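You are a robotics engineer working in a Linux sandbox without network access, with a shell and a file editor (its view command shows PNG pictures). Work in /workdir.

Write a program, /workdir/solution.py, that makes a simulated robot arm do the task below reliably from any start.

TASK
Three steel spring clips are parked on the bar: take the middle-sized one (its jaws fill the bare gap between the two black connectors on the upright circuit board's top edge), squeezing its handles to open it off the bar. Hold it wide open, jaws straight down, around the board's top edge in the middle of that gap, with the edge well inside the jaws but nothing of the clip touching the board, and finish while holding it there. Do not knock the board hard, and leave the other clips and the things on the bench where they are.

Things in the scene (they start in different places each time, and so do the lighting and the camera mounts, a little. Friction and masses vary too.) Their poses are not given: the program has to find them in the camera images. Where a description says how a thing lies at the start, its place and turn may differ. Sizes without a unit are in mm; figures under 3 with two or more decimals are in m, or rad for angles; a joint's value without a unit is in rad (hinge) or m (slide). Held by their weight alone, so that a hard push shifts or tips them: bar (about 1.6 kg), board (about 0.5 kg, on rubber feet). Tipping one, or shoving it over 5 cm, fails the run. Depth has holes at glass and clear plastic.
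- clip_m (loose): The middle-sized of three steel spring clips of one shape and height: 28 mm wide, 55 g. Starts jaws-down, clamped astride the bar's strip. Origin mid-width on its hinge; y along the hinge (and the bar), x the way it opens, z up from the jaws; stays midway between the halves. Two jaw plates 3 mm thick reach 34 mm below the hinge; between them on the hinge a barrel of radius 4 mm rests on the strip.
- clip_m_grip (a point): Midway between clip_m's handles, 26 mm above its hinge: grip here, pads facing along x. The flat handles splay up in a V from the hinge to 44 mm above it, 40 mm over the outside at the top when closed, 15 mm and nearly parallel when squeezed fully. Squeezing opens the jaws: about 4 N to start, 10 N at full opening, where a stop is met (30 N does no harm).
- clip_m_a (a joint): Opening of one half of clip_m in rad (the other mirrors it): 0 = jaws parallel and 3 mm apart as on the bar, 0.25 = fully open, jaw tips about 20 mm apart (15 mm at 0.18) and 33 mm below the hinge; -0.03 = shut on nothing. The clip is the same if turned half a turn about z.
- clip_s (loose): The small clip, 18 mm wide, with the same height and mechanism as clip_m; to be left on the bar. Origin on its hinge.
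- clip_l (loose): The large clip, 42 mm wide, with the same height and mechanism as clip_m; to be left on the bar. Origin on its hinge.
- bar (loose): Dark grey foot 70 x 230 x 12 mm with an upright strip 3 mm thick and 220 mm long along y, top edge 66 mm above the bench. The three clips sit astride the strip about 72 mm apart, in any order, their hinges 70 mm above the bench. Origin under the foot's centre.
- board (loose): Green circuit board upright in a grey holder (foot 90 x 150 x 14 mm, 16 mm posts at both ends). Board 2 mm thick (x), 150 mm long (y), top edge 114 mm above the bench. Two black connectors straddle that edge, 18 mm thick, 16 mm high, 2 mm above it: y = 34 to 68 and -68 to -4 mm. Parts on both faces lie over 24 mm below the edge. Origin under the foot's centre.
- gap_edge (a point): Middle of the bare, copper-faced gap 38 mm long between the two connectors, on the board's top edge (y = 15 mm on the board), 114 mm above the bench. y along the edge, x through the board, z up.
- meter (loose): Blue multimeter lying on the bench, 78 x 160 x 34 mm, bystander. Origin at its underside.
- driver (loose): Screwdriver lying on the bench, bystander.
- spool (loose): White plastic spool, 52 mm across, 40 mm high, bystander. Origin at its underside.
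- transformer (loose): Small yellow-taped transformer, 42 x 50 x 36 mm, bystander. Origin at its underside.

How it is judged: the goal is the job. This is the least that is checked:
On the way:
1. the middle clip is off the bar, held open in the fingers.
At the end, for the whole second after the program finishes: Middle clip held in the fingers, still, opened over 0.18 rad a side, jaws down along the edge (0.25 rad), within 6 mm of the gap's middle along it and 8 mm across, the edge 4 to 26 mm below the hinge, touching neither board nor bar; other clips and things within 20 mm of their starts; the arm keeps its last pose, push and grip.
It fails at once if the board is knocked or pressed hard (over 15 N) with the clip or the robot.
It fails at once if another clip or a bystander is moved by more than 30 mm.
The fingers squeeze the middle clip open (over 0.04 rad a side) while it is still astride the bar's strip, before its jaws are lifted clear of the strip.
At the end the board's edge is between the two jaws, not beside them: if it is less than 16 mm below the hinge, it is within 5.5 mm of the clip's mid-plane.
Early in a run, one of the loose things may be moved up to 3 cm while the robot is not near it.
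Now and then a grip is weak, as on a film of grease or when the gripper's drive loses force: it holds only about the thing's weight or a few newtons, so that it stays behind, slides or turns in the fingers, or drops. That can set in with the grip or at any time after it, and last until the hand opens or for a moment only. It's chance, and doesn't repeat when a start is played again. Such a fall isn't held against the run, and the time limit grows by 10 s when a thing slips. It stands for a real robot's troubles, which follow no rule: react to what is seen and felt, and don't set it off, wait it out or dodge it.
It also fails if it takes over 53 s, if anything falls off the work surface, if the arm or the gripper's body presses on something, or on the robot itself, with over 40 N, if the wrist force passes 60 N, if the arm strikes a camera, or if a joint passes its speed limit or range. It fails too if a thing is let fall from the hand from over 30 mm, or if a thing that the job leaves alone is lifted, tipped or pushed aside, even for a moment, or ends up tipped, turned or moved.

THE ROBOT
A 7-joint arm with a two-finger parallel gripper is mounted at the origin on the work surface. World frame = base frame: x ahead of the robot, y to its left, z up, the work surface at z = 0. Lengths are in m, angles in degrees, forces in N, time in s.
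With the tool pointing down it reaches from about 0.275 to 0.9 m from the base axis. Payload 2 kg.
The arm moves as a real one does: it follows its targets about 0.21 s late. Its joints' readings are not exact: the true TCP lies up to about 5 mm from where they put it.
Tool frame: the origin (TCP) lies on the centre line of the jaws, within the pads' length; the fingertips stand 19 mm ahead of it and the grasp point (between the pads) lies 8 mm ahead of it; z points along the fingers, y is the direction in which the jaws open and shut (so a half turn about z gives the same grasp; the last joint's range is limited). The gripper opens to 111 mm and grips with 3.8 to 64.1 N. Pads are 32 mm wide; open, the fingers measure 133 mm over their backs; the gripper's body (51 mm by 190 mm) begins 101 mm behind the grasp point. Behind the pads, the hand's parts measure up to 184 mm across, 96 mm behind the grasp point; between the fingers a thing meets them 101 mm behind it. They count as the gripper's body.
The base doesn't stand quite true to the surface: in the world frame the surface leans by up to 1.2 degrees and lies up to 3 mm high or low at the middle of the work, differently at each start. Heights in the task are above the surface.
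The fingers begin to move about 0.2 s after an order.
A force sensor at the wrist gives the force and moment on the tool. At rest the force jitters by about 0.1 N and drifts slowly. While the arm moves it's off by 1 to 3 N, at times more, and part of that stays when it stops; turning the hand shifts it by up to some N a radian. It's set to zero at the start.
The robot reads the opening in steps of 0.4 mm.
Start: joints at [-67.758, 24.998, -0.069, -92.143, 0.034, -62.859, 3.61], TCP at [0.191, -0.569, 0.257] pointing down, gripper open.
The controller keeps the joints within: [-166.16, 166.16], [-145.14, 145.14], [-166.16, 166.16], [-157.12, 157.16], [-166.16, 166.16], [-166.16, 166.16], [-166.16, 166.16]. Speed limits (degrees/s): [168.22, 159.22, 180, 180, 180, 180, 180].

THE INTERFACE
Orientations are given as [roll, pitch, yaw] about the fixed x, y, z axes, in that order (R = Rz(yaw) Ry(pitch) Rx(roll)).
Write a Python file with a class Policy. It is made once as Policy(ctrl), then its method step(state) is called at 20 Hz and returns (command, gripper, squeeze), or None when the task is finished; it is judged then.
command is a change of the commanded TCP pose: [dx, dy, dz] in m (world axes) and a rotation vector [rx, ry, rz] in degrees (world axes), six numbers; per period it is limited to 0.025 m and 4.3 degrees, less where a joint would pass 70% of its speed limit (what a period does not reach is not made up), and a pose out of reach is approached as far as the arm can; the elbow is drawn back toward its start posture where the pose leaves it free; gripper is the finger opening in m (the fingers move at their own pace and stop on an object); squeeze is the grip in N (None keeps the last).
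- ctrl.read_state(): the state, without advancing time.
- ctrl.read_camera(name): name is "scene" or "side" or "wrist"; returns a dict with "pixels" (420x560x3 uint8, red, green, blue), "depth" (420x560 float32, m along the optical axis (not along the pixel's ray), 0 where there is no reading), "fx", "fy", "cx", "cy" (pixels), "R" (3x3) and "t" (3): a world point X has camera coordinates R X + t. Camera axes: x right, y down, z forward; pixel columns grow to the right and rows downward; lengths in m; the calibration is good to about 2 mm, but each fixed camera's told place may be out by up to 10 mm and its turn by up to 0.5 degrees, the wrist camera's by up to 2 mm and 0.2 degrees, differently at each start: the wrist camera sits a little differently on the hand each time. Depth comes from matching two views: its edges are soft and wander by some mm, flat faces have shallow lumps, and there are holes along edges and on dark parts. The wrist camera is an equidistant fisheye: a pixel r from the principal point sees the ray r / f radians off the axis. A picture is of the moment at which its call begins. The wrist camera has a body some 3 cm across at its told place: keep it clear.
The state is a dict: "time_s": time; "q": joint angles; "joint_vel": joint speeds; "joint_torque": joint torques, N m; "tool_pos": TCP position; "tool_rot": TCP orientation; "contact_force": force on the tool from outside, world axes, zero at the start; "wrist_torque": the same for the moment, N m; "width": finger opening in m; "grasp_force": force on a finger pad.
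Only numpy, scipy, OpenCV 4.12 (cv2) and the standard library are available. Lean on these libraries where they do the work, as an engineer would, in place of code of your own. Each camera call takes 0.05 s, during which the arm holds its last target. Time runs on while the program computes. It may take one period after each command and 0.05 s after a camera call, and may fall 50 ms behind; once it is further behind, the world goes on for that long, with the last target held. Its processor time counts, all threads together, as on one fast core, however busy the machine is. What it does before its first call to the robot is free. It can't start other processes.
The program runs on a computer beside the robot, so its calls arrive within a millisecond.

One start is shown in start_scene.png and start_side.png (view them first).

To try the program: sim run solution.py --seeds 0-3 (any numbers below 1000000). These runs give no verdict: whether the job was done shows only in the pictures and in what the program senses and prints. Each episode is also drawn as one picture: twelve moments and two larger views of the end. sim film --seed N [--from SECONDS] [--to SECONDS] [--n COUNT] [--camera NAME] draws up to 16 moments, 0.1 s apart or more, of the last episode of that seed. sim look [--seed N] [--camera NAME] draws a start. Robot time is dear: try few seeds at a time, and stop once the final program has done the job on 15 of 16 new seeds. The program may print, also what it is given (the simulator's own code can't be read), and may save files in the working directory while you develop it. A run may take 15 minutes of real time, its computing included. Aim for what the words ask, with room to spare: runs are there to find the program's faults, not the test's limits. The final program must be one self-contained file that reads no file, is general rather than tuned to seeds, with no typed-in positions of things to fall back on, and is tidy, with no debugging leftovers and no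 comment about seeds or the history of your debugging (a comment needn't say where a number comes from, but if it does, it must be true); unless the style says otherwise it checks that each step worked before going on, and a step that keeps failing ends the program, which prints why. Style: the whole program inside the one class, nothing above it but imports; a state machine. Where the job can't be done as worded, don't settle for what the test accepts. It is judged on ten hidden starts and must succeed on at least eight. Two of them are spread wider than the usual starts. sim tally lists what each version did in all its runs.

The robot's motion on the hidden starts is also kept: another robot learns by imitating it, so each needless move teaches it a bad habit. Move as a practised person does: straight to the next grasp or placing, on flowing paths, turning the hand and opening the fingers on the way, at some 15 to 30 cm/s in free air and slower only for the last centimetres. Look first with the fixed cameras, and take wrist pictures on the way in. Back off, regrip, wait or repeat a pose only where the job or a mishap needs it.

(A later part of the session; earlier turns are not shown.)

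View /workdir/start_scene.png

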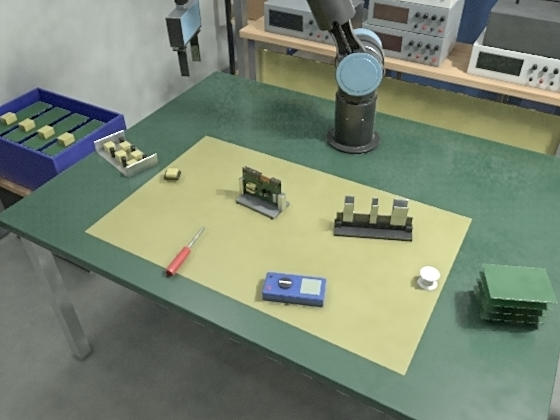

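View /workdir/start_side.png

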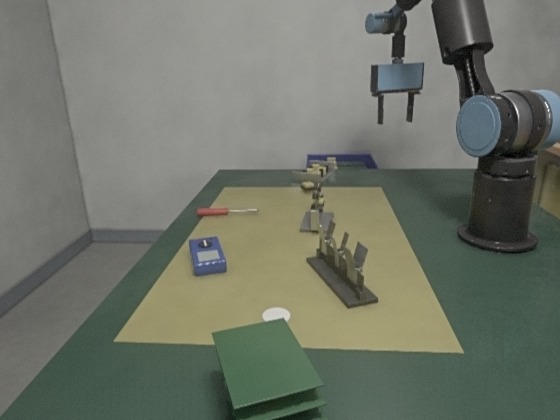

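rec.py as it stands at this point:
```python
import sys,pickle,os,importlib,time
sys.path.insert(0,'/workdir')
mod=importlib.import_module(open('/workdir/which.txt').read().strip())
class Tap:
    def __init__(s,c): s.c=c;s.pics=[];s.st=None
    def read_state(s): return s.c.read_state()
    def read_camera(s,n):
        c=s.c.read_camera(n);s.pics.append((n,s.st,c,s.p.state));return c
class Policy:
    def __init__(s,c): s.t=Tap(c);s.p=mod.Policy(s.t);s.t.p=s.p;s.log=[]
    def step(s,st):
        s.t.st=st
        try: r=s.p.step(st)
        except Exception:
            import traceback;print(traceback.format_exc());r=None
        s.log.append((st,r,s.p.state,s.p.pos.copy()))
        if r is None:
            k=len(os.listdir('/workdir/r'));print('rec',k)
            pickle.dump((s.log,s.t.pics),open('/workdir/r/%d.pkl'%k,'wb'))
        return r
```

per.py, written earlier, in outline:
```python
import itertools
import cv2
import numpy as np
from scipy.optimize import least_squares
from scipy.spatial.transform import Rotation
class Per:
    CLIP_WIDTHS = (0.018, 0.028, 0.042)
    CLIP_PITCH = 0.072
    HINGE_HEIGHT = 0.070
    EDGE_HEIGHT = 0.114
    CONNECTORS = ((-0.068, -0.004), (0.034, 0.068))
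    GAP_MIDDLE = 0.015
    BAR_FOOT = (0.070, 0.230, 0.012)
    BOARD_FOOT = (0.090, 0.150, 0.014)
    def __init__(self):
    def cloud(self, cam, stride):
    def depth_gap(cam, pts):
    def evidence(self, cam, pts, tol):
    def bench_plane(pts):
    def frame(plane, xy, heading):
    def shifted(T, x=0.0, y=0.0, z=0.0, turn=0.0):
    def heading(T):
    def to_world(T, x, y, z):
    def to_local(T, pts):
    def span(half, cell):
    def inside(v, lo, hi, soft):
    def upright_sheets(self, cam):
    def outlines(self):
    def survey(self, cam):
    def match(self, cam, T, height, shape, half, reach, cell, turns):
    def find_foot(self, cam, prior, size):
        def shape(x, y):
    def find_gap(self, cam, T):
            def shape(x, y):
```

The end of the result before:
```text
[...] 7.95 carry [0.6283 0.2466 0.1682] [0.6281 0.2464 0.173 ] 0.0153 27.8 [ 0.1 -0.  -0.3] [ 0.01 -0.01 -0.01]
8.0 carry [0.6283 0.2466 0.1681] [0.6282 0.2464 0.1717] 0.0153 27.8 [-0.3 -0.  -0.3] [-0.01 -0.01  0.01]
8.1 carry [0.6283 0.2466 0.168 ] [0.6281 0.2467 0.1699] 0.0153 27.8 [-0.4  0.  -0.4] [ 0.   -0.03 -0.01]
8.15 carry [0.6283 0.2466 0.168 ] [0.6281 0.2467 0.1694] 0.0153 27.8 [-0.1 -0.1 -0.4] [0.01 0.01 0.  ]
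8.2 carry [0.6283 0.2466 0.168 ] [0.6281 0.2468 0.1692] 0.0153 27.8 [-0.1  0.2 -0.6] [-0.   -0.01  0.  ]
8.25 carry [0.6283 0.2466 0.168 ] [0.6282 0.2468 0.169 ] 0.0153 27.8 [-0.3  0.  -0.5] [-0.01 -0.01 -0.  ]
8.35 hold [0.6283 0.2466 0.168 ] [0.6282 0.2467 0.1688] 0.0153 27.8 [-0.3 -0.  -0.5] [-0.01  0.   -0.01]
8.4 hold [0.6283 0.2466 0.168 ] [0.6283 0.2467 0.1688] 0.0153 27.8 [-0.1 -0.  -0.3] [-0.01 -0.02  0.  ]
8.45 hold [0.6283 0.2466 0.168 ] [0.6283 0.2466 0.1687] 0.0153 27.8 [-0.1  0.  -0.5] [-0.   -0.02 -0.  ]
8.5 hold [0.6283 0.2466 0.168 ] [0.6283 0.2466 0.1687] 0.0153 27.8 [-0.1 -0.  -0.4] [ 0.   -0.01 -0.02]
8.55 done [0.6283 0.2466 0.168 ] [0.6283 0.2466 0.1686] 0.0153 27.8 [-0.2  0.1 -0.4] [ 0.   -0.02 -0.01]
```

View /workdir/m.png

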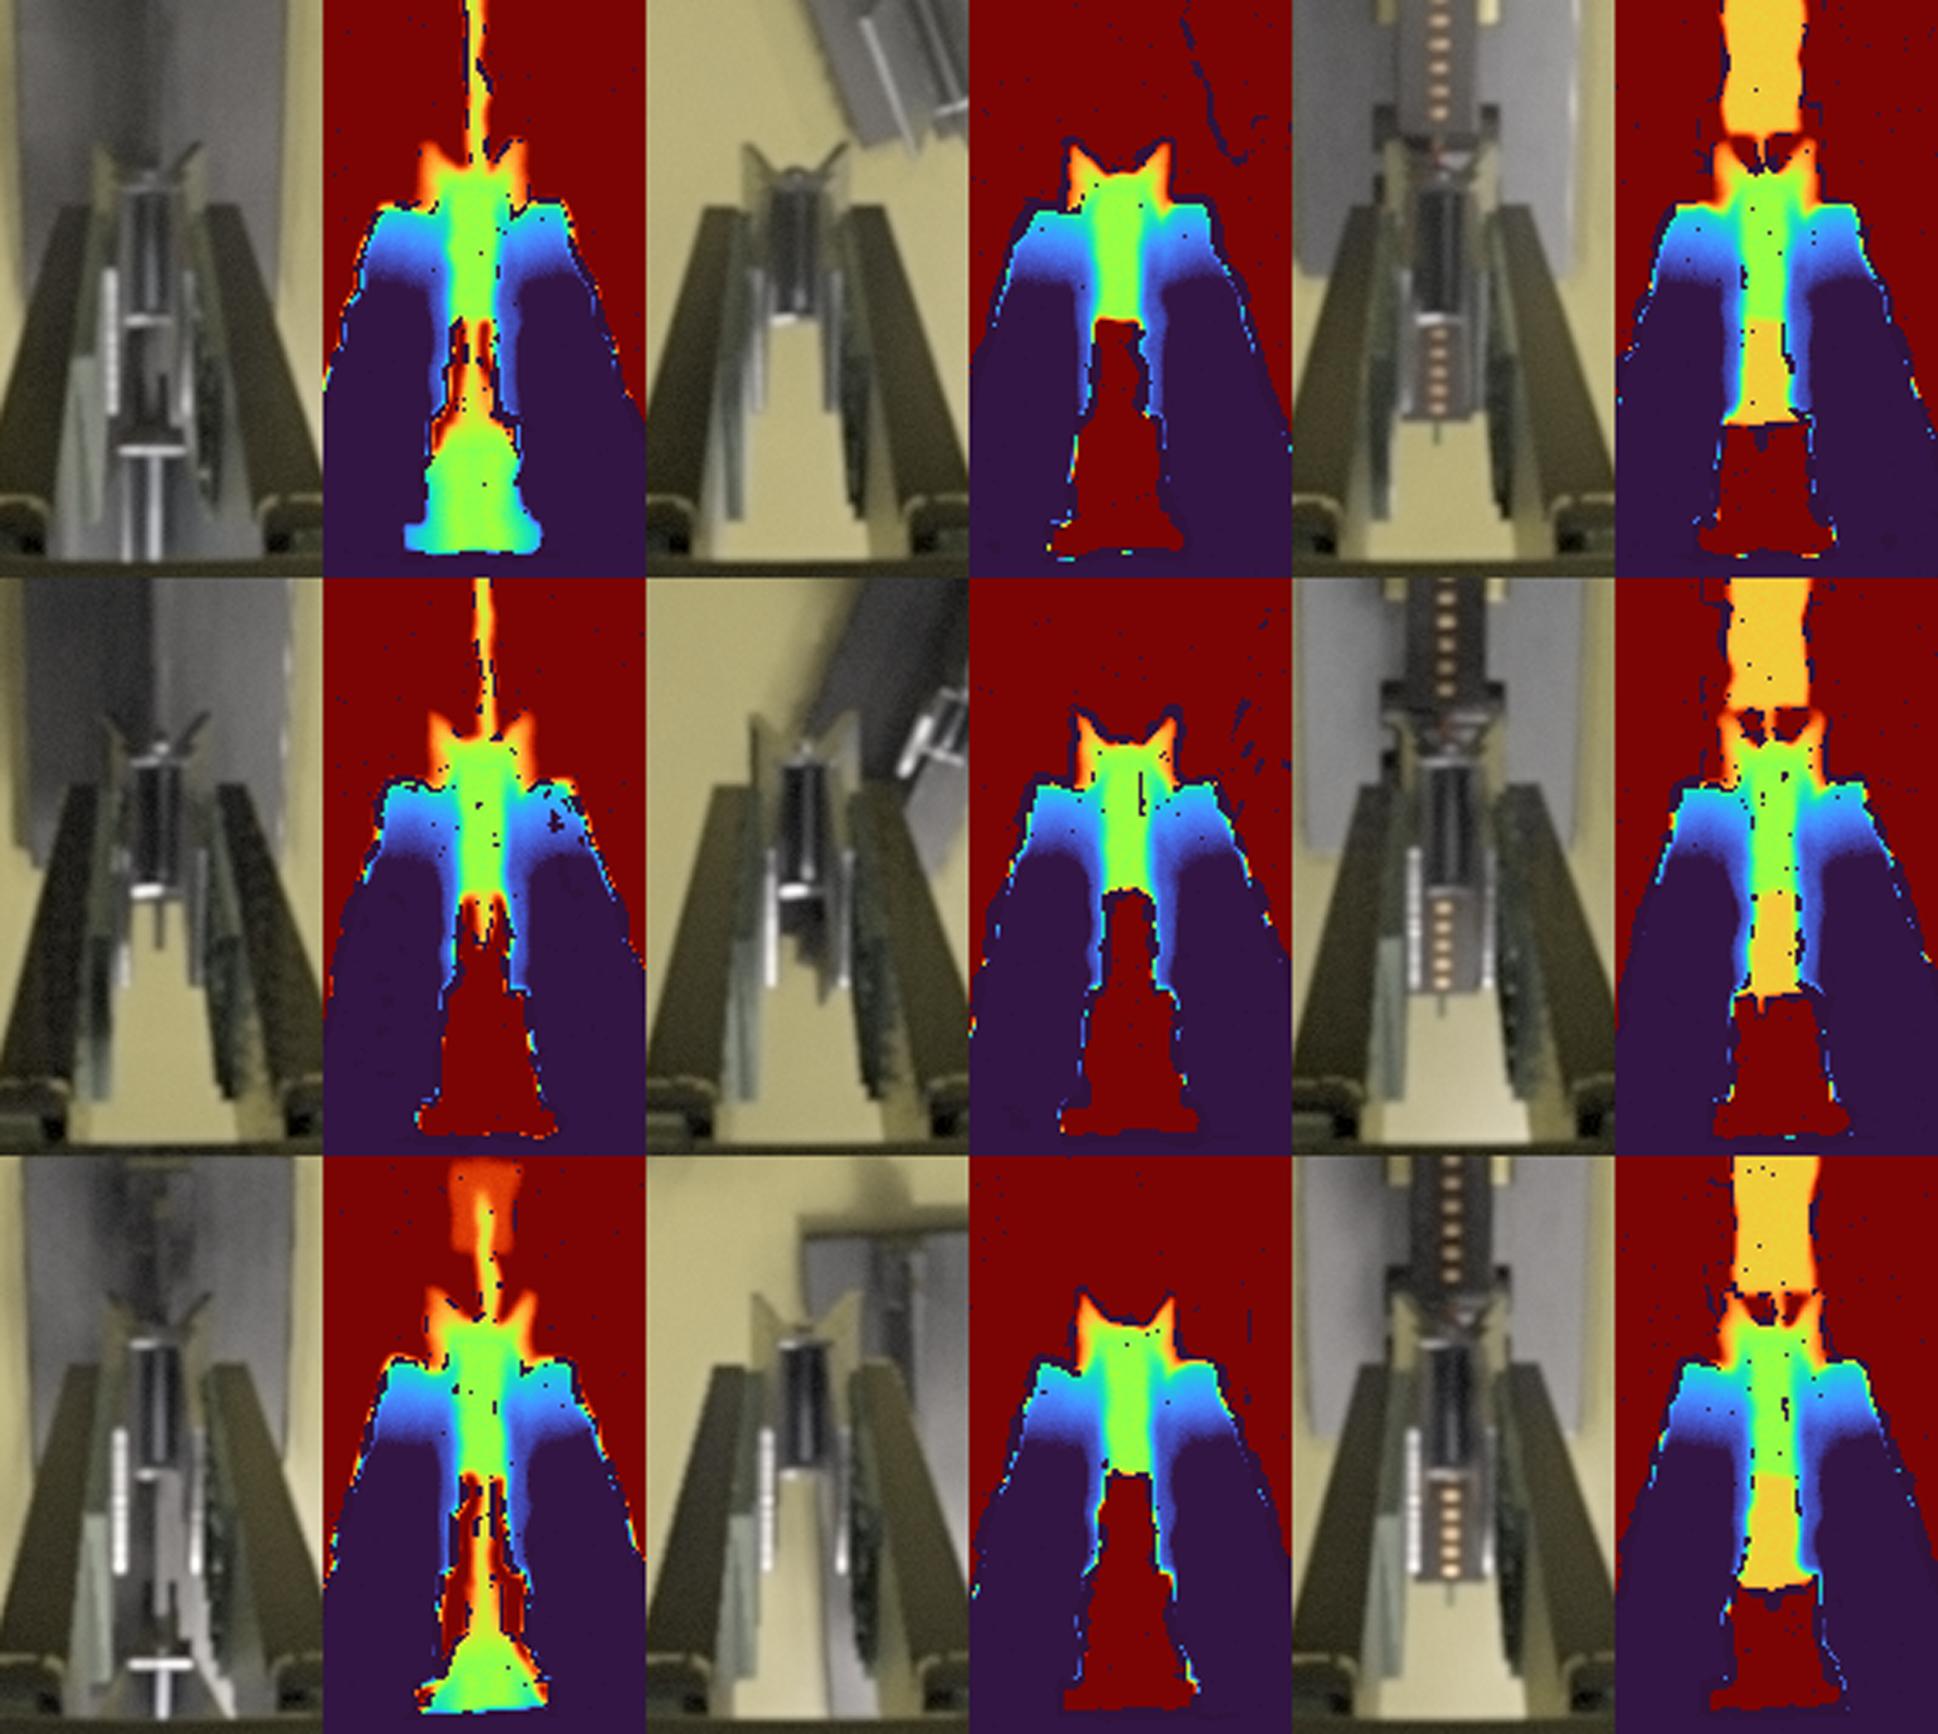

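```bash
cd /workdir; sim run rec.py --seeds 3-10 | grep -v bias | cut -c1-130
```

```text
seed 3: ran (9.75 s)
  peaks (forces smoothed over 0.04 s; joint_speed as a share of its limit): {'wrist_N': 15.72, 'joint_speed': 0.37}
  printed:
    0.0 reach 0.111219 0.0
    2.25 bar 0.59 0.002 [0.028 0.004] [0.0005 0.0055 0.2718] [ 5.248e-01 -1.257e-01  5.000e-04] -84.6
    2.5 bar 0.59 0.024 [ 0.028 -0.071] [1.000e-04 5.500e-03 2.688e-01] [ 0.5181 -0.05    0.0008] -84.6
    2.75 bar 0.64 0.026 [ 0.051 -0.072] [-0.0007  0.0048  0.2874] [ 0.5173 -0.0496  0.0006] -84.6
    3.0 bar 0.62 0.029 [ 0.054 -0.07 ] [0.0003 0.0047 0.2831] [ 5.179e-01 -5.050e-02  5.000e-04] -84.6
    3.25 bar 0.61 0.026 [ 0.054 -0.069] [0.0006 0.0049 0.2793] [ 5.176e-01 -5.060e-02  5.000e-04] -84.6
    3.5 bar 0.59 0.028 [ 0.054 -0.07 ] [0.0007 0.0051 0.2711] [ 5.175e-01 -5.060e-02  5.000e-04] -84.5
    4.0 squeeze 0.069954 0.0
    4.45 carry 0.015327 28.336433172225952
    6.1 board 0.37 0.23 0.12 [0.564  0.2672 0.0039] 70.5
    6.35 board 0.52 0.39 0.32 [0.566  0.2696 0.0038] 68.5
    6.6 board 0.61 0.44 0.31 [0.565  0.2711 0.0036] 68.5
    6.85 board 0.64 0.49 0.31 [0.5649 0.2711 0.0035] 68.5
    7.1 board 0.66 0.48 0.34 [0.5659 0.2707 0.0036] 68.5
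    7.35 board 0.66 0.48 0.36 [0.5657 0.2703 0.0036] 68.6
    8.1 hold 0.015327 27.760869562625885
    8.3 done 0.015327 27.760891914367676
    rec 4
seed 4: ran (11.75 s)
  peaks (forces smoothed over 0.04 s; joint_speed as a share of its limit): {'wrist_N': 16.8, 'joint_speed': 0.38}
  printed:
    0.0 reach 0.111219 0.0
    3.55 bar 0.68 0.011 [0.038 0.076] [0.     0.005  0.2747] [0.5289 0.312  0.0057] 63.3
    3.8 bar 0.65 0.022 [0.051 0.074] [-0.0005  0.0042  0.3028] [0.5274 0.3116 0.0056] 63.8
    4.05 bar 0.63 0.026 [0.052 0.076] [-0.0004  0.0052  0.2538] [0.5281 0.3129 0.0055] 63.8
    4.3 bar 0.62 0.033 [0.052 0.078] [-0.0005  0.0044  0.2923] [0.5279 0.3125 0.0054] 63.8
    4.55 bar 0.6 0.032 [0.053 0.079] [-0.0003  0.0046  0.2903] [0.528  0.3125 0.0054] 63.8
    5.25 squeeze 0.069954 0.0
    5.7 carry 0.015327 27.44065702549051
    8.15 board 0.74 0.82 0.46 [ 0.4811 -0.2057  0.0064] 69.8
    8.4 board 0.74 0.8 0.45 [ 0.4815 -0.2074  0.0068] 69.8
    8.65 board 0.71 0.58 0.31 [ 0.4811 -0.2084  0.007 ] 69.8
    8.9 board 0.68 0.48 0.31 [ 0.4813 -0.2079  0.007 ] 69.8
    10.1 hold 0.015327 27.660749127030613
    10.3 done 0.015327 27.6607188145681
    rec 6
seed 5: ran (9.7 s)
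  peaks (forces smoothed over 0.04 s; joint_speed as a share of its limit): {'wrist_N': 16.3, 'joint_speed': 0.34}
  printed:
    0.0 reach 0.111219 0.0
    1.4 bar 0.36 0.009 [ 0.046 -0.07 ] [0.0005 0.0059 0.2667] [ 0.377  -0.227  -0.0056] 76.9
    1.65 bar 0.5 0.012 [ 0.054 -0.069] [0.0004 0.0059 0.2434] [ 0.3766 -0.2254 -0.0056] 76.4
    1.9 bar 0.56 0.01 [ 0.054 -0.07 ] [1.000e-04 4.200e-03 2.913e-01] [ 0.3768 -0.226  -0.0057] 76.9
    2.15 bar 0.56 0.008 [ 0.052 -0.07 ] [2.000e-04 4.000e-03 3.023e-01] [ 0.3763 -0.2258 -0.0056] 76.4
    2.4 bar 0.52 0.013 [ 0.054 -0.07 ] [-1.000e-04  4.800e-03  2.827e-01] [ 0.376  -0.2263 -0.0053] 76.4
    3.1 squeeze 0.069954 0.0
    3.55 carry 0.015327 28.265363932630976
    6.0 board 0.52 0.37 0.28 [0.6014 0.1873 0.0023] 62.5
    6.25 board 0.6 0.56 0.3 [0.6019 0.1864 0.0023] 61.0
    6.5 board 0.66 0.53 0.32 [0.6024 0.1861 0.0022] 60.9
    6.75 board 0.67 0.5 0.31 [0.6009 0.187  0.0022] 61.9
    8.0 hold 0.015327 27.87325690252544
    8.25 done 0.015327 27.873505664943252
    rec 5
seed 6: ran (10.1 s)
  peaks (forces smoothed over 0.04 s; joint_speed as a share of its limit): {'wrist_N': 16.17, 'joint_speed': 0.3}
  printed:
    0.0 reach 0.111219 0.0
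    3.15 bar 0.67 0.027 [ 0.054 -0.075] [-0.0008  0.005   0.2868] [0.4801 0.0644 0.0068] 82.6
    3.4 bar 0.65 0.028 [ 0.055 -0.076] [0.0008 0.0042 0.2987] [0.4797 0.0649 0.0066] 82.1
    3.65 bar 0.65 0.029 [ 0.054 -0.074] [-0.0007  0.0048  0.2856] [0.4803 0.0648 0.0066] 82.6
    3.9 bar 0.66 0.026 [ 0.055 -0.074] [0.0007 0.0045 0.29  ] [0.4797 0.0654 0.0067] 82.1
    4.15 bar 0.67 0.025 [ 0.054 -0.074] [-0.0008  0.004   0.311 ] [0.4795 0.0649 0.0068] 82.1
    4.4 bar 0.67 0.018 [ 0.054 -0.075] [-0.0004  0.0051  0.2698] [0.4799 0.0644 0.0071] 82.1
    4.65 bar 0.59 0.02 [ 0.054 -0.074] [-0.0009  0.0042  0.297 ] [0.48   0.0643 0.0073] 82.6
    4.9 bar 0.54 0.018 [ 0.053 -0.074] [-1.000e-04  4.600e-03  2.846e-01] [0.48   0.0633 0.0074] 82.1
    5.35 squeeze 0.069954 0.0
    5.8 carry 0.015327 27.721899177625488
    6.75 board 0.75 0.82 0.45 [ 0.4904 -0.0787  0.0058] 81.0
    7.0 board 0.77 0.77 0.44 [ 0.4924 -0.0786  0.0059] 79.5
    7.25 board 0.72 0.59 0.31 [ 0.4913 -0.0789  0.0062] 79.5
    7.5 board 0.69 0.51 0.29 [ 0.4917 -0.0795  0.0063] 79.5
    8.4 hold 0.015327 27.754614651203156
    8.65 done 0.015327 27.75478184223175
    rec 3
seed 7: ran (9.6 s)
  peaks (forces smoothed over 0.04 s; joint_speed as a share of its limit): {'wrist_N': 16.39, 'joint_speed': 0.37}
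  printed:
    0.0 reach 0.111219 0.0
    1.85 bar 0.66 0.018 [0.045 0.076] [-0.0006  0.0049  0.2886] [ 0.4415 -0.1415 -0.0014] 72.8
    2.1 bar 0.67 0.027 [0.051 0.075] [-0.      0.0055  0.2687] [ 0.4408 -0.1407 -0.0015] 72.8
    2.35 bar 0.63 0.028 [0.052 0.077] [0.0004 0.004  0.3018] [ 0.4413 -0.1403 -0.0016] 72.8
    2.6 bar 0.61 0.028 [0.053 0.075] [2.000e-04 4.500e-03 2.855e-01] [ 0.441  -0.1408 -0.0015] 72.8
    2.85 bar 0.59 0.026 [0.053 0.076] [1.00e-04 4.40e-03 2.95e-01] [ 0.4407 -0.1412 -0.0012] 72.8
    3.45 squeeze 0.069954 0.0
    3.9 carry 0.015327 27.950093150138855
    6.3 board 0.57 0.35 0.25 [0.5134 0.3232 0.0073] 110.5
    6.55 board 0.65 0.44 0.32 [0.5148 0.3237 0.0073] 110.5
    6.8 board 0.68 0.48 0.29 [0.5141 0.324  0.0073] 110.5
    7.05 board 0.67 0.48 0.32 [0.5132 0.3236 0.0075] 110.6
    7.9 hold 0.015327 27.889568209648132
    8.15 done 0.015327 27.889480590820312
    rec 7
seed 8: ran (11.25 s)
  peaks (forces smoothed over 0.04 s; joint_speed as a share of its limit): {'wrist_N': 14.67, 'joint_speed': 0.25}
  printed:
    0.0 reach 0.111219 0.0
    3.55 bar 0.53 0.005 [ 0.032 -0.003] [0.     0.0038 0.326 ] [0.3929 0.351  0.0031] -71.3
    3.8 bar 0.66 0.014 [0.05  0.003] [0.0009 0.0048 0.2832] [0.3931 0.3479 0.0032] -71.3
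    4.05 bar 0.66 0.023 [0.053 0.002] [-2.00e-04  4.90e-03  2.63e-01] [0.3938 0.3492 0.0033] -71.8
    4.3 bar 0.64 0.021 [0.053 0.002] [0.0003 0.0048 0.278 ] [0.3935 0.3485 0.0034] -71.8
    4.55 bar 0.63 0.026 [0.054 0.   ] [0.0005 0.0047 0.2765] [0.3931 0.3489 0.0036] -71.3
    5.2 squeeze 0.069954 0.0
    5.65 carry 0.015327 28.166587393633115
    8.1 board 0.72 0.82 0.48 [ 0.5748 -0.1232  0.002 ] 82.0
    8.35 board 0.73 0.72 0.37 [ 0.5753 -0.1228  0.0024] 82.0
    8.6 board 0.69 0.54 0.32 [ 0.5764 -0.1224  0.0026] 82.0
    8.85 board 0.68 0.5 0.31 [ 0.5763 -0.1234  0.0027] 82.0
    9.6 hold 0.015327 27.816580832004547
    9.8 done 0.015327 27.81661570072174
    rec 10
seed 9: ran (9.1 s)
  peaks (forces smoothed over 0.04 s; joint_speed as a share of its limit): {'wrist_N': 14.58, 'joint_speed': 0.18}
  printed:
    0.0 reach 0.111219 0.0
    1.8 bar 0.54 0.006 [0.018 0.002] [-0.0005  0.0045  0.3181] [ 0.4786 -0.1885  0.0071] -72.0
    2.05 bar 0.62 0.01 [ 0.022 -0.004] [-2.000e-04  4.100e-03  3.384e-01] [ 0.4761 -0.1814  0.007 ] -72.0
    2.3 bar 0.66 0.02 [ 0.051 -0.002] [-2.000e-04  4.700e-03  3.041e-01] [ 0.4765 -0.1828  0.0069] -72.5
    2.55 bar 0.66 0.03 [ 0.053 -0.002] [-0.0004  0.0049  0.2767] [ 0.4767 -0.1828  0.0069] -72.5
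    2.8 bar 0.65 0.03 [ 0.053 -0.002] [-0.0005  0.0042  0.3006] [ 0.4769 -0.1827  0.0069] -72.5
    3.05 bar 0.65 0.026 [ 0.054 -0.001] [-0.0004  0.0045  0.2917] [ 0.4771 -0.1837  0.0068] -72.5
    3.55 squeeze 0.069954 0.0
    4.0 carry 0.015327 27.961462140083313
    5.6 board 0.56 0.82 0.42 [0.6359 0.0982 0.0034] 116.1
    5.85 board 0.56 0.82 0.46 [0.6361 0.0989 0.0033] 116.1
    6.1 board 0.65 0.57 0.32 [0.6368 0.0987 0.0033] 116.1
    6.35 board 0.67 0.48 0.31 [0.6377 0.0991 0.0032] 116.1
    6.6 board 0.66 0.48 0.33 [0.6372 0.0989 0.0032] 116.1
    7.45 hold 0.015327 27.91175365447998
    7.65 done 0.015327 27.91187971830368
    rec 9
seed 10: ran (11.5 s)
  peaks (forces smoothed over 0.04 s; joint_speed as a share of its limit): {'wrist_N': 14.31, 'joint_speed': 0.37}
  printed:
    0.0 reach 0.111219 0.0
    3.55 bar 0.62 0.011 [0.048 0.002] [-0.001   0.0045  0.3076] [0.6455 0.2403 0.0055] 68.3
    3.8 bar 0.65 0.019 [0.048 0.003] [-0.0008  0.005   0.2714] [0.6464 0.2421 0.0053] 68.2
    4.05 bar 0.64 0.016 [0.051 0.   ] [-0.0006  0.0046  0.2958] [0.6461 0.2406 0.0052] 67.7
    4.3 bar 0.63 0.024 [0.053 0.002] [-0.0005  0.0046  0.2879] [0.6464 0.241  0.0051] 68.2
    4.55 bar 0.62 0.023 [0.055 0.002] [-0.0007  0.0049  0.285 ] [0.6464 0.2416 0.0052] 68.2
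    5.1 squeeze 0.069954 0.0
    5.55 carry 0.015327 28.31643943230332
    8.0 board 0.65 0.83 0.48 [ 0.4401 -0.2387  0.0028] 112.5
    8.25 board 0.74 0.81 0.48 [ 0.4398 -0.2393  0.003 ] 112.5
    8.5 board 0.73 0.63 0.3 [ 0.4399 -0.2409  0.0032] 112.5
    8.75 board 0.69 0.5 0.31 [ 0.4401 -0.2408  0.0033] 111.5
    9.0 board 0.68 0.48 0.33 [ 0.4398 -0.2399  0.0034] 111.5
    9.85 hold 0.015327 27.821345329284668
    10.05 done 0.015327 27.821402549743652
    rec 8
seed 3 drawn, picture: /workdir/pics/film_20_3.png
seed 4 drawn, picture: /workdir/pics/film_20_4.png
seed 5 drawn, picture: /workdir/pics/film_20_5.png
seed 6 drawn, picture: /workdir/pics/film_20_6.png
seed 7 drawn, picture: /workdir/pics/film_20_7.png
seed 8 drawn, picture: /workdir/pics/film_20_8.png
seed 9 drawn, picture: /workdir/pics/film_20_9.png
seed 10 drawn, picture: /workdir/pics/film_20_10.png
8 run
```

```bash
cd /workdir; cat > t3.py <<'E'
from per import *
import pickle,sys
np.set_printoptions(precision=1,suppress=True,linewidth=160)
P=Per();ims=[]
for k in range(11):
    log,pics=pickle.load(open(f'r/{k}.pkl','rb'))
    out=[]
    for n,st,c,s in pics:
        if n!='wrist' or s=='reach' or st['tool_pos'][2]<.15: continue
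        c['name']=n;w=P.cloud(c,1);R=Rotation.from_euler('xyz',st['tool_rot'],degrees=True).as_matrix()
        p=(w-st['tool_pos'])@R
        j=p[(abs(p[:,0])<.03)&(abs(p[:,1])<.02)&(p[:,2]>.040)&(p[:,2]<.047)]
        q=p[(abs(p[:,1]-np.median(j[:,1])*0)<.002)&(abs(p[:,0])<.045)&(p[:,2]>.015)&(p[:,2]<.042)][:,[0,2]]
        vx,vz,x0,z0=cv2.fitLine(q.astype(np.float32),cv2.DIST_WELSCH,.001,1e-4,1e-3).ravel()
        r=(q-[x0,z0])@[-vz,vx];a=((q-[x0,z0])@[vx,vz])[abs(r)<.0015];lo,hi=np.percentile(a,[1,99])
        out.append(np.array([(x0+vx*(lo+hi)/2)*1e3,(z0+vz*(lo+hi)/2)*1e3,np.degrees(np.arctan(vz/vx)),(hi-lo)*1e3]))
    print(k,*out[::2],out[-1])
    im=np.zeros((480,640),np.uint8);q=p[(abs(p[:,0])<.079)&(abs(p[:,1])<.019)&(p[:,2]>-.01)&(p[:,2]<.069)];q=q[np.argsort(-q[:,2])]
    im[((q[:,1]+.02)*4000).astype(int),((q[:,0]+.08)*4000).astype(int)]=(q[:,2]+.01)/.08*255
    q=q[abs(q[:,1])<.004]
    im[((q[:,2]+.01)*4000).astype(int)+160,((q[:,0]+.08)*4000).astype(int)]=130
    im=cv2.applyColorMap(cv2.dilate(im,np.ones((2,2))),cv2.COLORMAP_TURBO);ims.append(im)
    for x in (-19,0,19):cv2.line(im,(320+4*x,0),(320+4*x,480),(200,200,200),1)
    cv2.line(im,(0,80),(640,80),(200,200,200),1)
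ims.append(ims[0]*0)
cv2.imwrite('m.png',np.vstack([np.hstack(ims[i:i+3]) for i in range(0,12,3)]))
E
python3 t3.py
```

View /workdir/m.png

```text
0 [-1.3 33.5  0.8 29.1] [-1.5 33.5 -0.2 29.9] [-1.5 33.4 -0.4 29.3] [-1.2 33.6  0.2 29.5] [-1.2 33.5  1.3 29.3] [-1.8 33.4  0.  29.7] [-1.2 33.4  0.7 29.7]
1 [ 0.2 33.6 -0.4 27.8] [-0.4 33.6 -1.  28.1] [ 0.  33.7 -1.1 28.3] [-0.4 33.6  0.5 28.7] [-0.1 33.6 -0.4 29.4] [-0.5 33.8 -1.  28.7] [-0.2 33.7 -0.3 28.9]
2 [-0.7 33.  -0.7 29.7] [-0.1 33.1 -0.7 29. ] [-0.7 33.  -0.8 29.9] [-0.6 33.  -0.6 29.4] [-0.5 33.  -0.5 29.2] [-0.5 33.  -0.5 29.2]
3 [-1.  32.3 -1.4 28.5] [-0.9 32.3 -3.1 29. ] [-1.  32.3 -1.8 29.3] [-1.1 32.3 -2.5 29.4] [-1.1 32.3 -1.7 29.7]
4 [-0.6 32.6 -1.  29.1] [-0.4 32.8 -0.5 29.7] [ 0.1 32.8 -0.3 29.2] [-0.8 32.7  0.4 30.8] [-0.8 32.8  1.1 30.3] [-0.6 32.7 -0.1 29.4] [-0.6 32.7 -0.1 29.4]
5 [-1.3 32.  -1.4 28.9] [-0.8 31.9  0.  28.9] [-1.2 32.  -0.5 28.9] [-1.2 31.9 -0.5 29.6] [-1.3 32.   0.7 29.6] [-1.8 32.  -0.4 29.4] [-1.7 32.  -0.4 29.3] [-1.7 32.  -0.4 29.3]
6 [-0.2 33.6 -0.2 29.1] [-0.  33.9 -0.6 29.5] [-0.4 33.8 -0.6 29.1] [-0.6 33.8 -1.3 30.4] [-0.9 33.9 -0.6 30.3] [-1.  33.9 -0.1 30.6] [-1.  33.8  0.7 31.1]
7 [-1.  32.  -0.8 30.4] [-0.8 32.1 -0.1 29.6] [-0.8 31.9 -0.8 29.3] [-1.3 32.1  0.  29.8] [-1.6 32.  -0.4 30.8] [-1.5 32.  -0.3 31.5] [-1.5 32.  -0.3 31.5]
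8 [ 0.1 33.6 -1.7 29.9] [ 0.8 33.5 -1.4 30.2] [-0.2 33.4 -1.7 31.3] [ 0.6 33.6 -1.1 30.9] [ 0.4 33.6 -1.  31.4] [ 0.2 33.3 -2.  31.4] [ 0.3 33.4 -0.1 31. ]
9 [-2.  32.9 -0.6 28.4] [-1.8 33.2 -1.  28.6] [-1.7 33.2 -1.1 28.4] [-2.  33.1  0.9 29.4] [-2.5 33.1 -0.9 30.5] [-2.5 33.1 -0.2 30. ]
10 [-0.  32.7 -1.1 30. ] [ 0.5 32.6 -0.5 29. ] [ 0.2 32.6 -0.9 29.9] [ 0.3 32.7 -0.5 29.6] [-0.4 32.7 -1.4 31. ] [-0.4 32.5 -1.2 30.2] [-0.4 32.5 -1.2 30.2]
```

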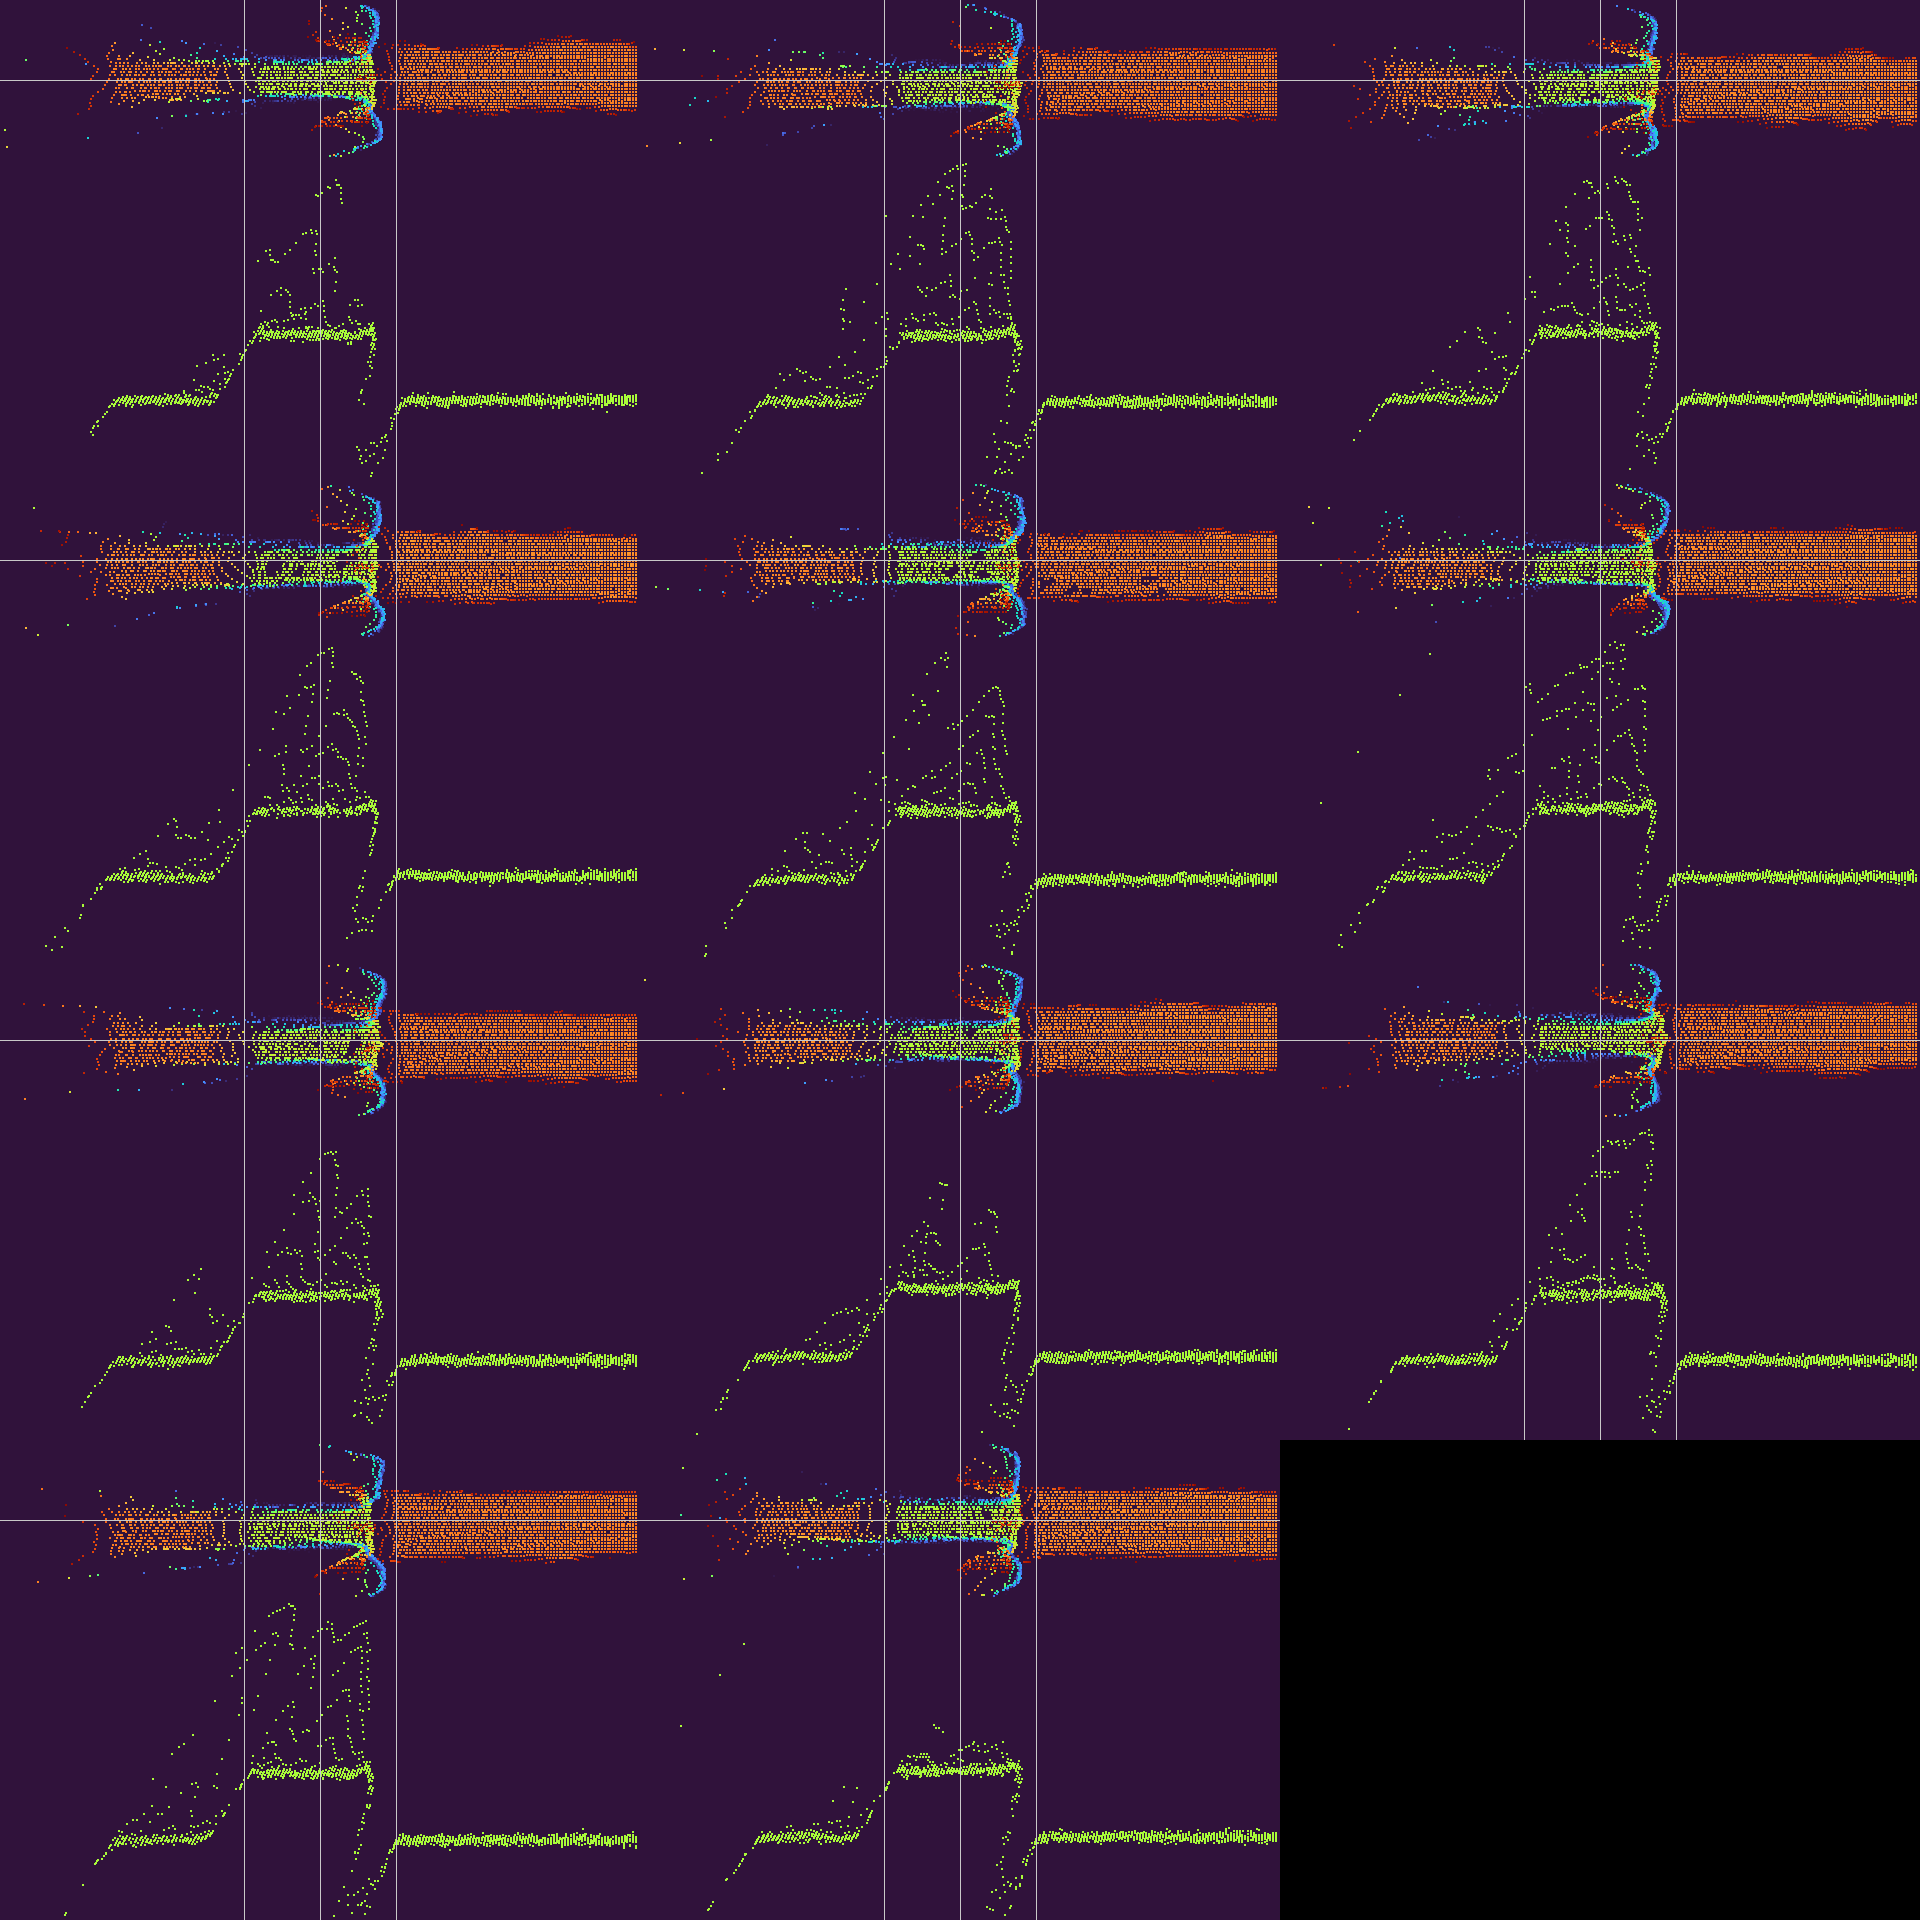

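```bash
cd /workdir; cat > t4.py <<'E'
from per import *
import pickle,sys,time
np.set_printoptions(precision=1,suppress=True,linewidth=160)
P=Per();P.dbg=[];ims=[];allp=[]
for k in range(11):
    log,pics=pickle.load(open(f'r/{k}.pkl','rb'))
    c=dict(pics[0][2],name='scene');f=P.survey(c)
    b=max((x for x in f if x[1]=='board'),key=lambda x:x[0])
    a=max((x for x in f if x[1]=='bar' and np.linalg.norm(x[4][:2,3]-b[4][:2,3])>.1),key=lambda x:x[0])
    g=[l for l in log if l[2]=='squeeze'][0];true=P.to_local(a[4],g[3])[1]
    p=P.to_local(a[4],P.cloud(c,1));out=[]
    for h in (.07,.078,.086):
        q=p[(abs(p[:,0])<.035)&(p[:,2]>h)&(p[:,2]<.13)]
        n=np.histogram(q[:,1],[-.108,-.036,.036,.108])[0];out.append((n,np.argsort(n)[1]-1))
    print(k,round(true*1e3),round(a[3]*1e3),out)
    # clip cross-section
    n,st,c,s=[x for x in pics if x[3]=='reach'][-1];c['name']='wrist'
    sc,T=P.find_foot(c,P.frame(np.zeros(3),a[4][:2,3],P.heading(a[4])),P.BAR_FOOT);G=P.find_clip(c,T)[-1];P.dbg=[]
    p=P.to_local(G,P.cloud(c,1));allp.append(p[(abs(p[:,0])<.028)&(abs(p[:,1])<.010)&(p[:,2]>.05)&(p[:,2]<.125)])
p=np.vstack(allp);im=np.zeros((900,700),np.uint8);im[((.13-p[:,2])*1e4).astype(int),(p[:,0]*1e4+350).astype(int)]=255
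for z in range(60,130,10):im[1300-z*10]=80
for x in range(-30,31,10):im[:,350+x*10]=80
cv2.imwrite('m.png',im)
E
python3 t4.py
```

View /workdir/m.png

```text
0 -5 0 [(array([182, 104,  52]), np.int64(0)), (array([153,  84,  39]), np.int64(0)), (array([127,  60,  26]), np.int64(0))]
1 70 72 [(array([122,  24, 112]), np.int64(1)), (array([95,  8, 72]), np.int64(1)), (array([60,  0, 33]), np.int64(1))]
2 -85 -72 [(array([109,  54, 195]), np.int64(-1)), (array([ 84,  29, 173]), np.int64(-1)), (array([ 33,   8, 128]), np.int64(-1))]
3 -72 72 [(array([128,  56, 149]), np.int64(-1)), (array([100,  35, 126]), np.int64(-1)), (array([ 71,  16, 102]), np.int64(-1))]
4 -77 -72 [(array([120, 158,  50]), np.int64(-1)), (array([ 98, 137,  35]), np.int64(-1)), (array([ 77, 117,  18]), np.int64(-1))]
5 -60 -72 [(array([ 63, 112,  21]), np.int64(-1)), (array([42, 89, 11]), np.int64(-1)), (array([21, 56,  1]), np.int64(-1))]
6 74 72 [(array([135,  62, 140]), np.int64(-1)), (array([ 99,  30, 115]), np.int64(-1)), (array([74,  3, 78]), np.int64(-1))]
7 66 72 [(array([10, 74, 71]), np.int64(1)), (array([ 3, 58, 53]), np.int64(1)), (array([ 0, 25, 21]), np.int64(1))]
8 -5 0 [(array([161, 141,  70]), np.int64(0)), (array([133, 111,  43]), np.int64(0)), (array([99, 71, 13]), np.int64(0))]
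9 5 0 [(array([126,  95,  49]), np.int64(0)), (array([110,  74,  37]), np.int64(0)), (array([85, 56, 21]), np.int64(0))]
10 -7 0 [(array([ 53, 106, 158]), np.int64(0)), (array([ 41,  83, 130]), np.int64(0)), (array([ 30,  65, 101]), np.int64(0))]
```

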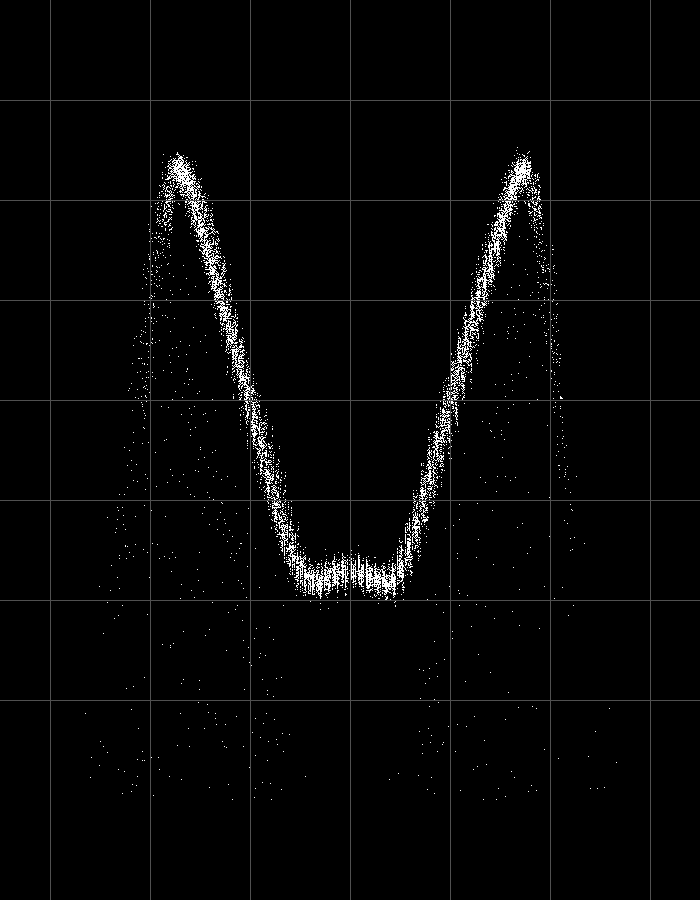

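```bash
cd /workdir; cat > kin.py <<'E'
import pickle,numpy as np
from scipy.spatial.transform import Rotation as Ro
np.set_printoptions(precision=4,suppress=True,linewidth=160)
S=[l[0] for k in range(11) for l in pickle.load(open(f'r/{k}.pkl','rb'))[0][::3]]
q=np.array([s['q'] for s in S]);p=np.array([s['tool_pos'] for s in S]);R=Ro.from_euler('xyz',[s['tool_rot'] for s in S],degrees=True)
print(q.min(0),q.max(0))
Rs=[Ro.identity(len(q))]
for i,(a,sg) in enumerate(zip('zyzyzyz',(1,1,1,-1,1,-1,1))): Rs.append(Rs[-1]*Ro.from_euler(a,sg*q[:,i:i+1],degrees=True))
d=(Rs[-1].inv()*R);print(d.as_euler('xyz',degrees=True)[::100], (d*d[0].inv()).magnitude().max())
for cols in ([(0,2),(2,2),(4,2),(6,2)],[(0,2),(1,0),(1,1),(2,2),(3,0),(3,1),(4,0),(4,2),(5,1),(6,0),(6,2)]):
    A=np.stack([Rs[i].as_matrix()[:,:,j].ravel() for i,j in cols],1);x=np.linalg.lstsq(A,p.ravel(),rcond=None)[0];print(x,abs(A@x-p.ravel()).max())
E
python3 kin.py
```

```text
[ -67.7596   -4.9234   -6.9826 -130.8401  -10.1018  -63.8279    2.189 ] [ 38.2807  40.8875  24.8342 -83.1805   4.0903 -33.1918 156.2756]
[[   0.    0. -180.]
 [   0.    0. -180.]
 [  -0.   -0. -180.]
 [   0.    0.  180.]
 [   0.    0.  180.]
 [   0.    0.  180.]] 1.9753722798070923e-15
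[-0.729   0.5586  0.4109 -0.6642] 0.06447210131398401
[ 0.3076  0.      0.09    0.5282 -0.     -0.078  -0.      0.4222 -0.05   -0.      0.3362] 7.216449660063518e-16
```

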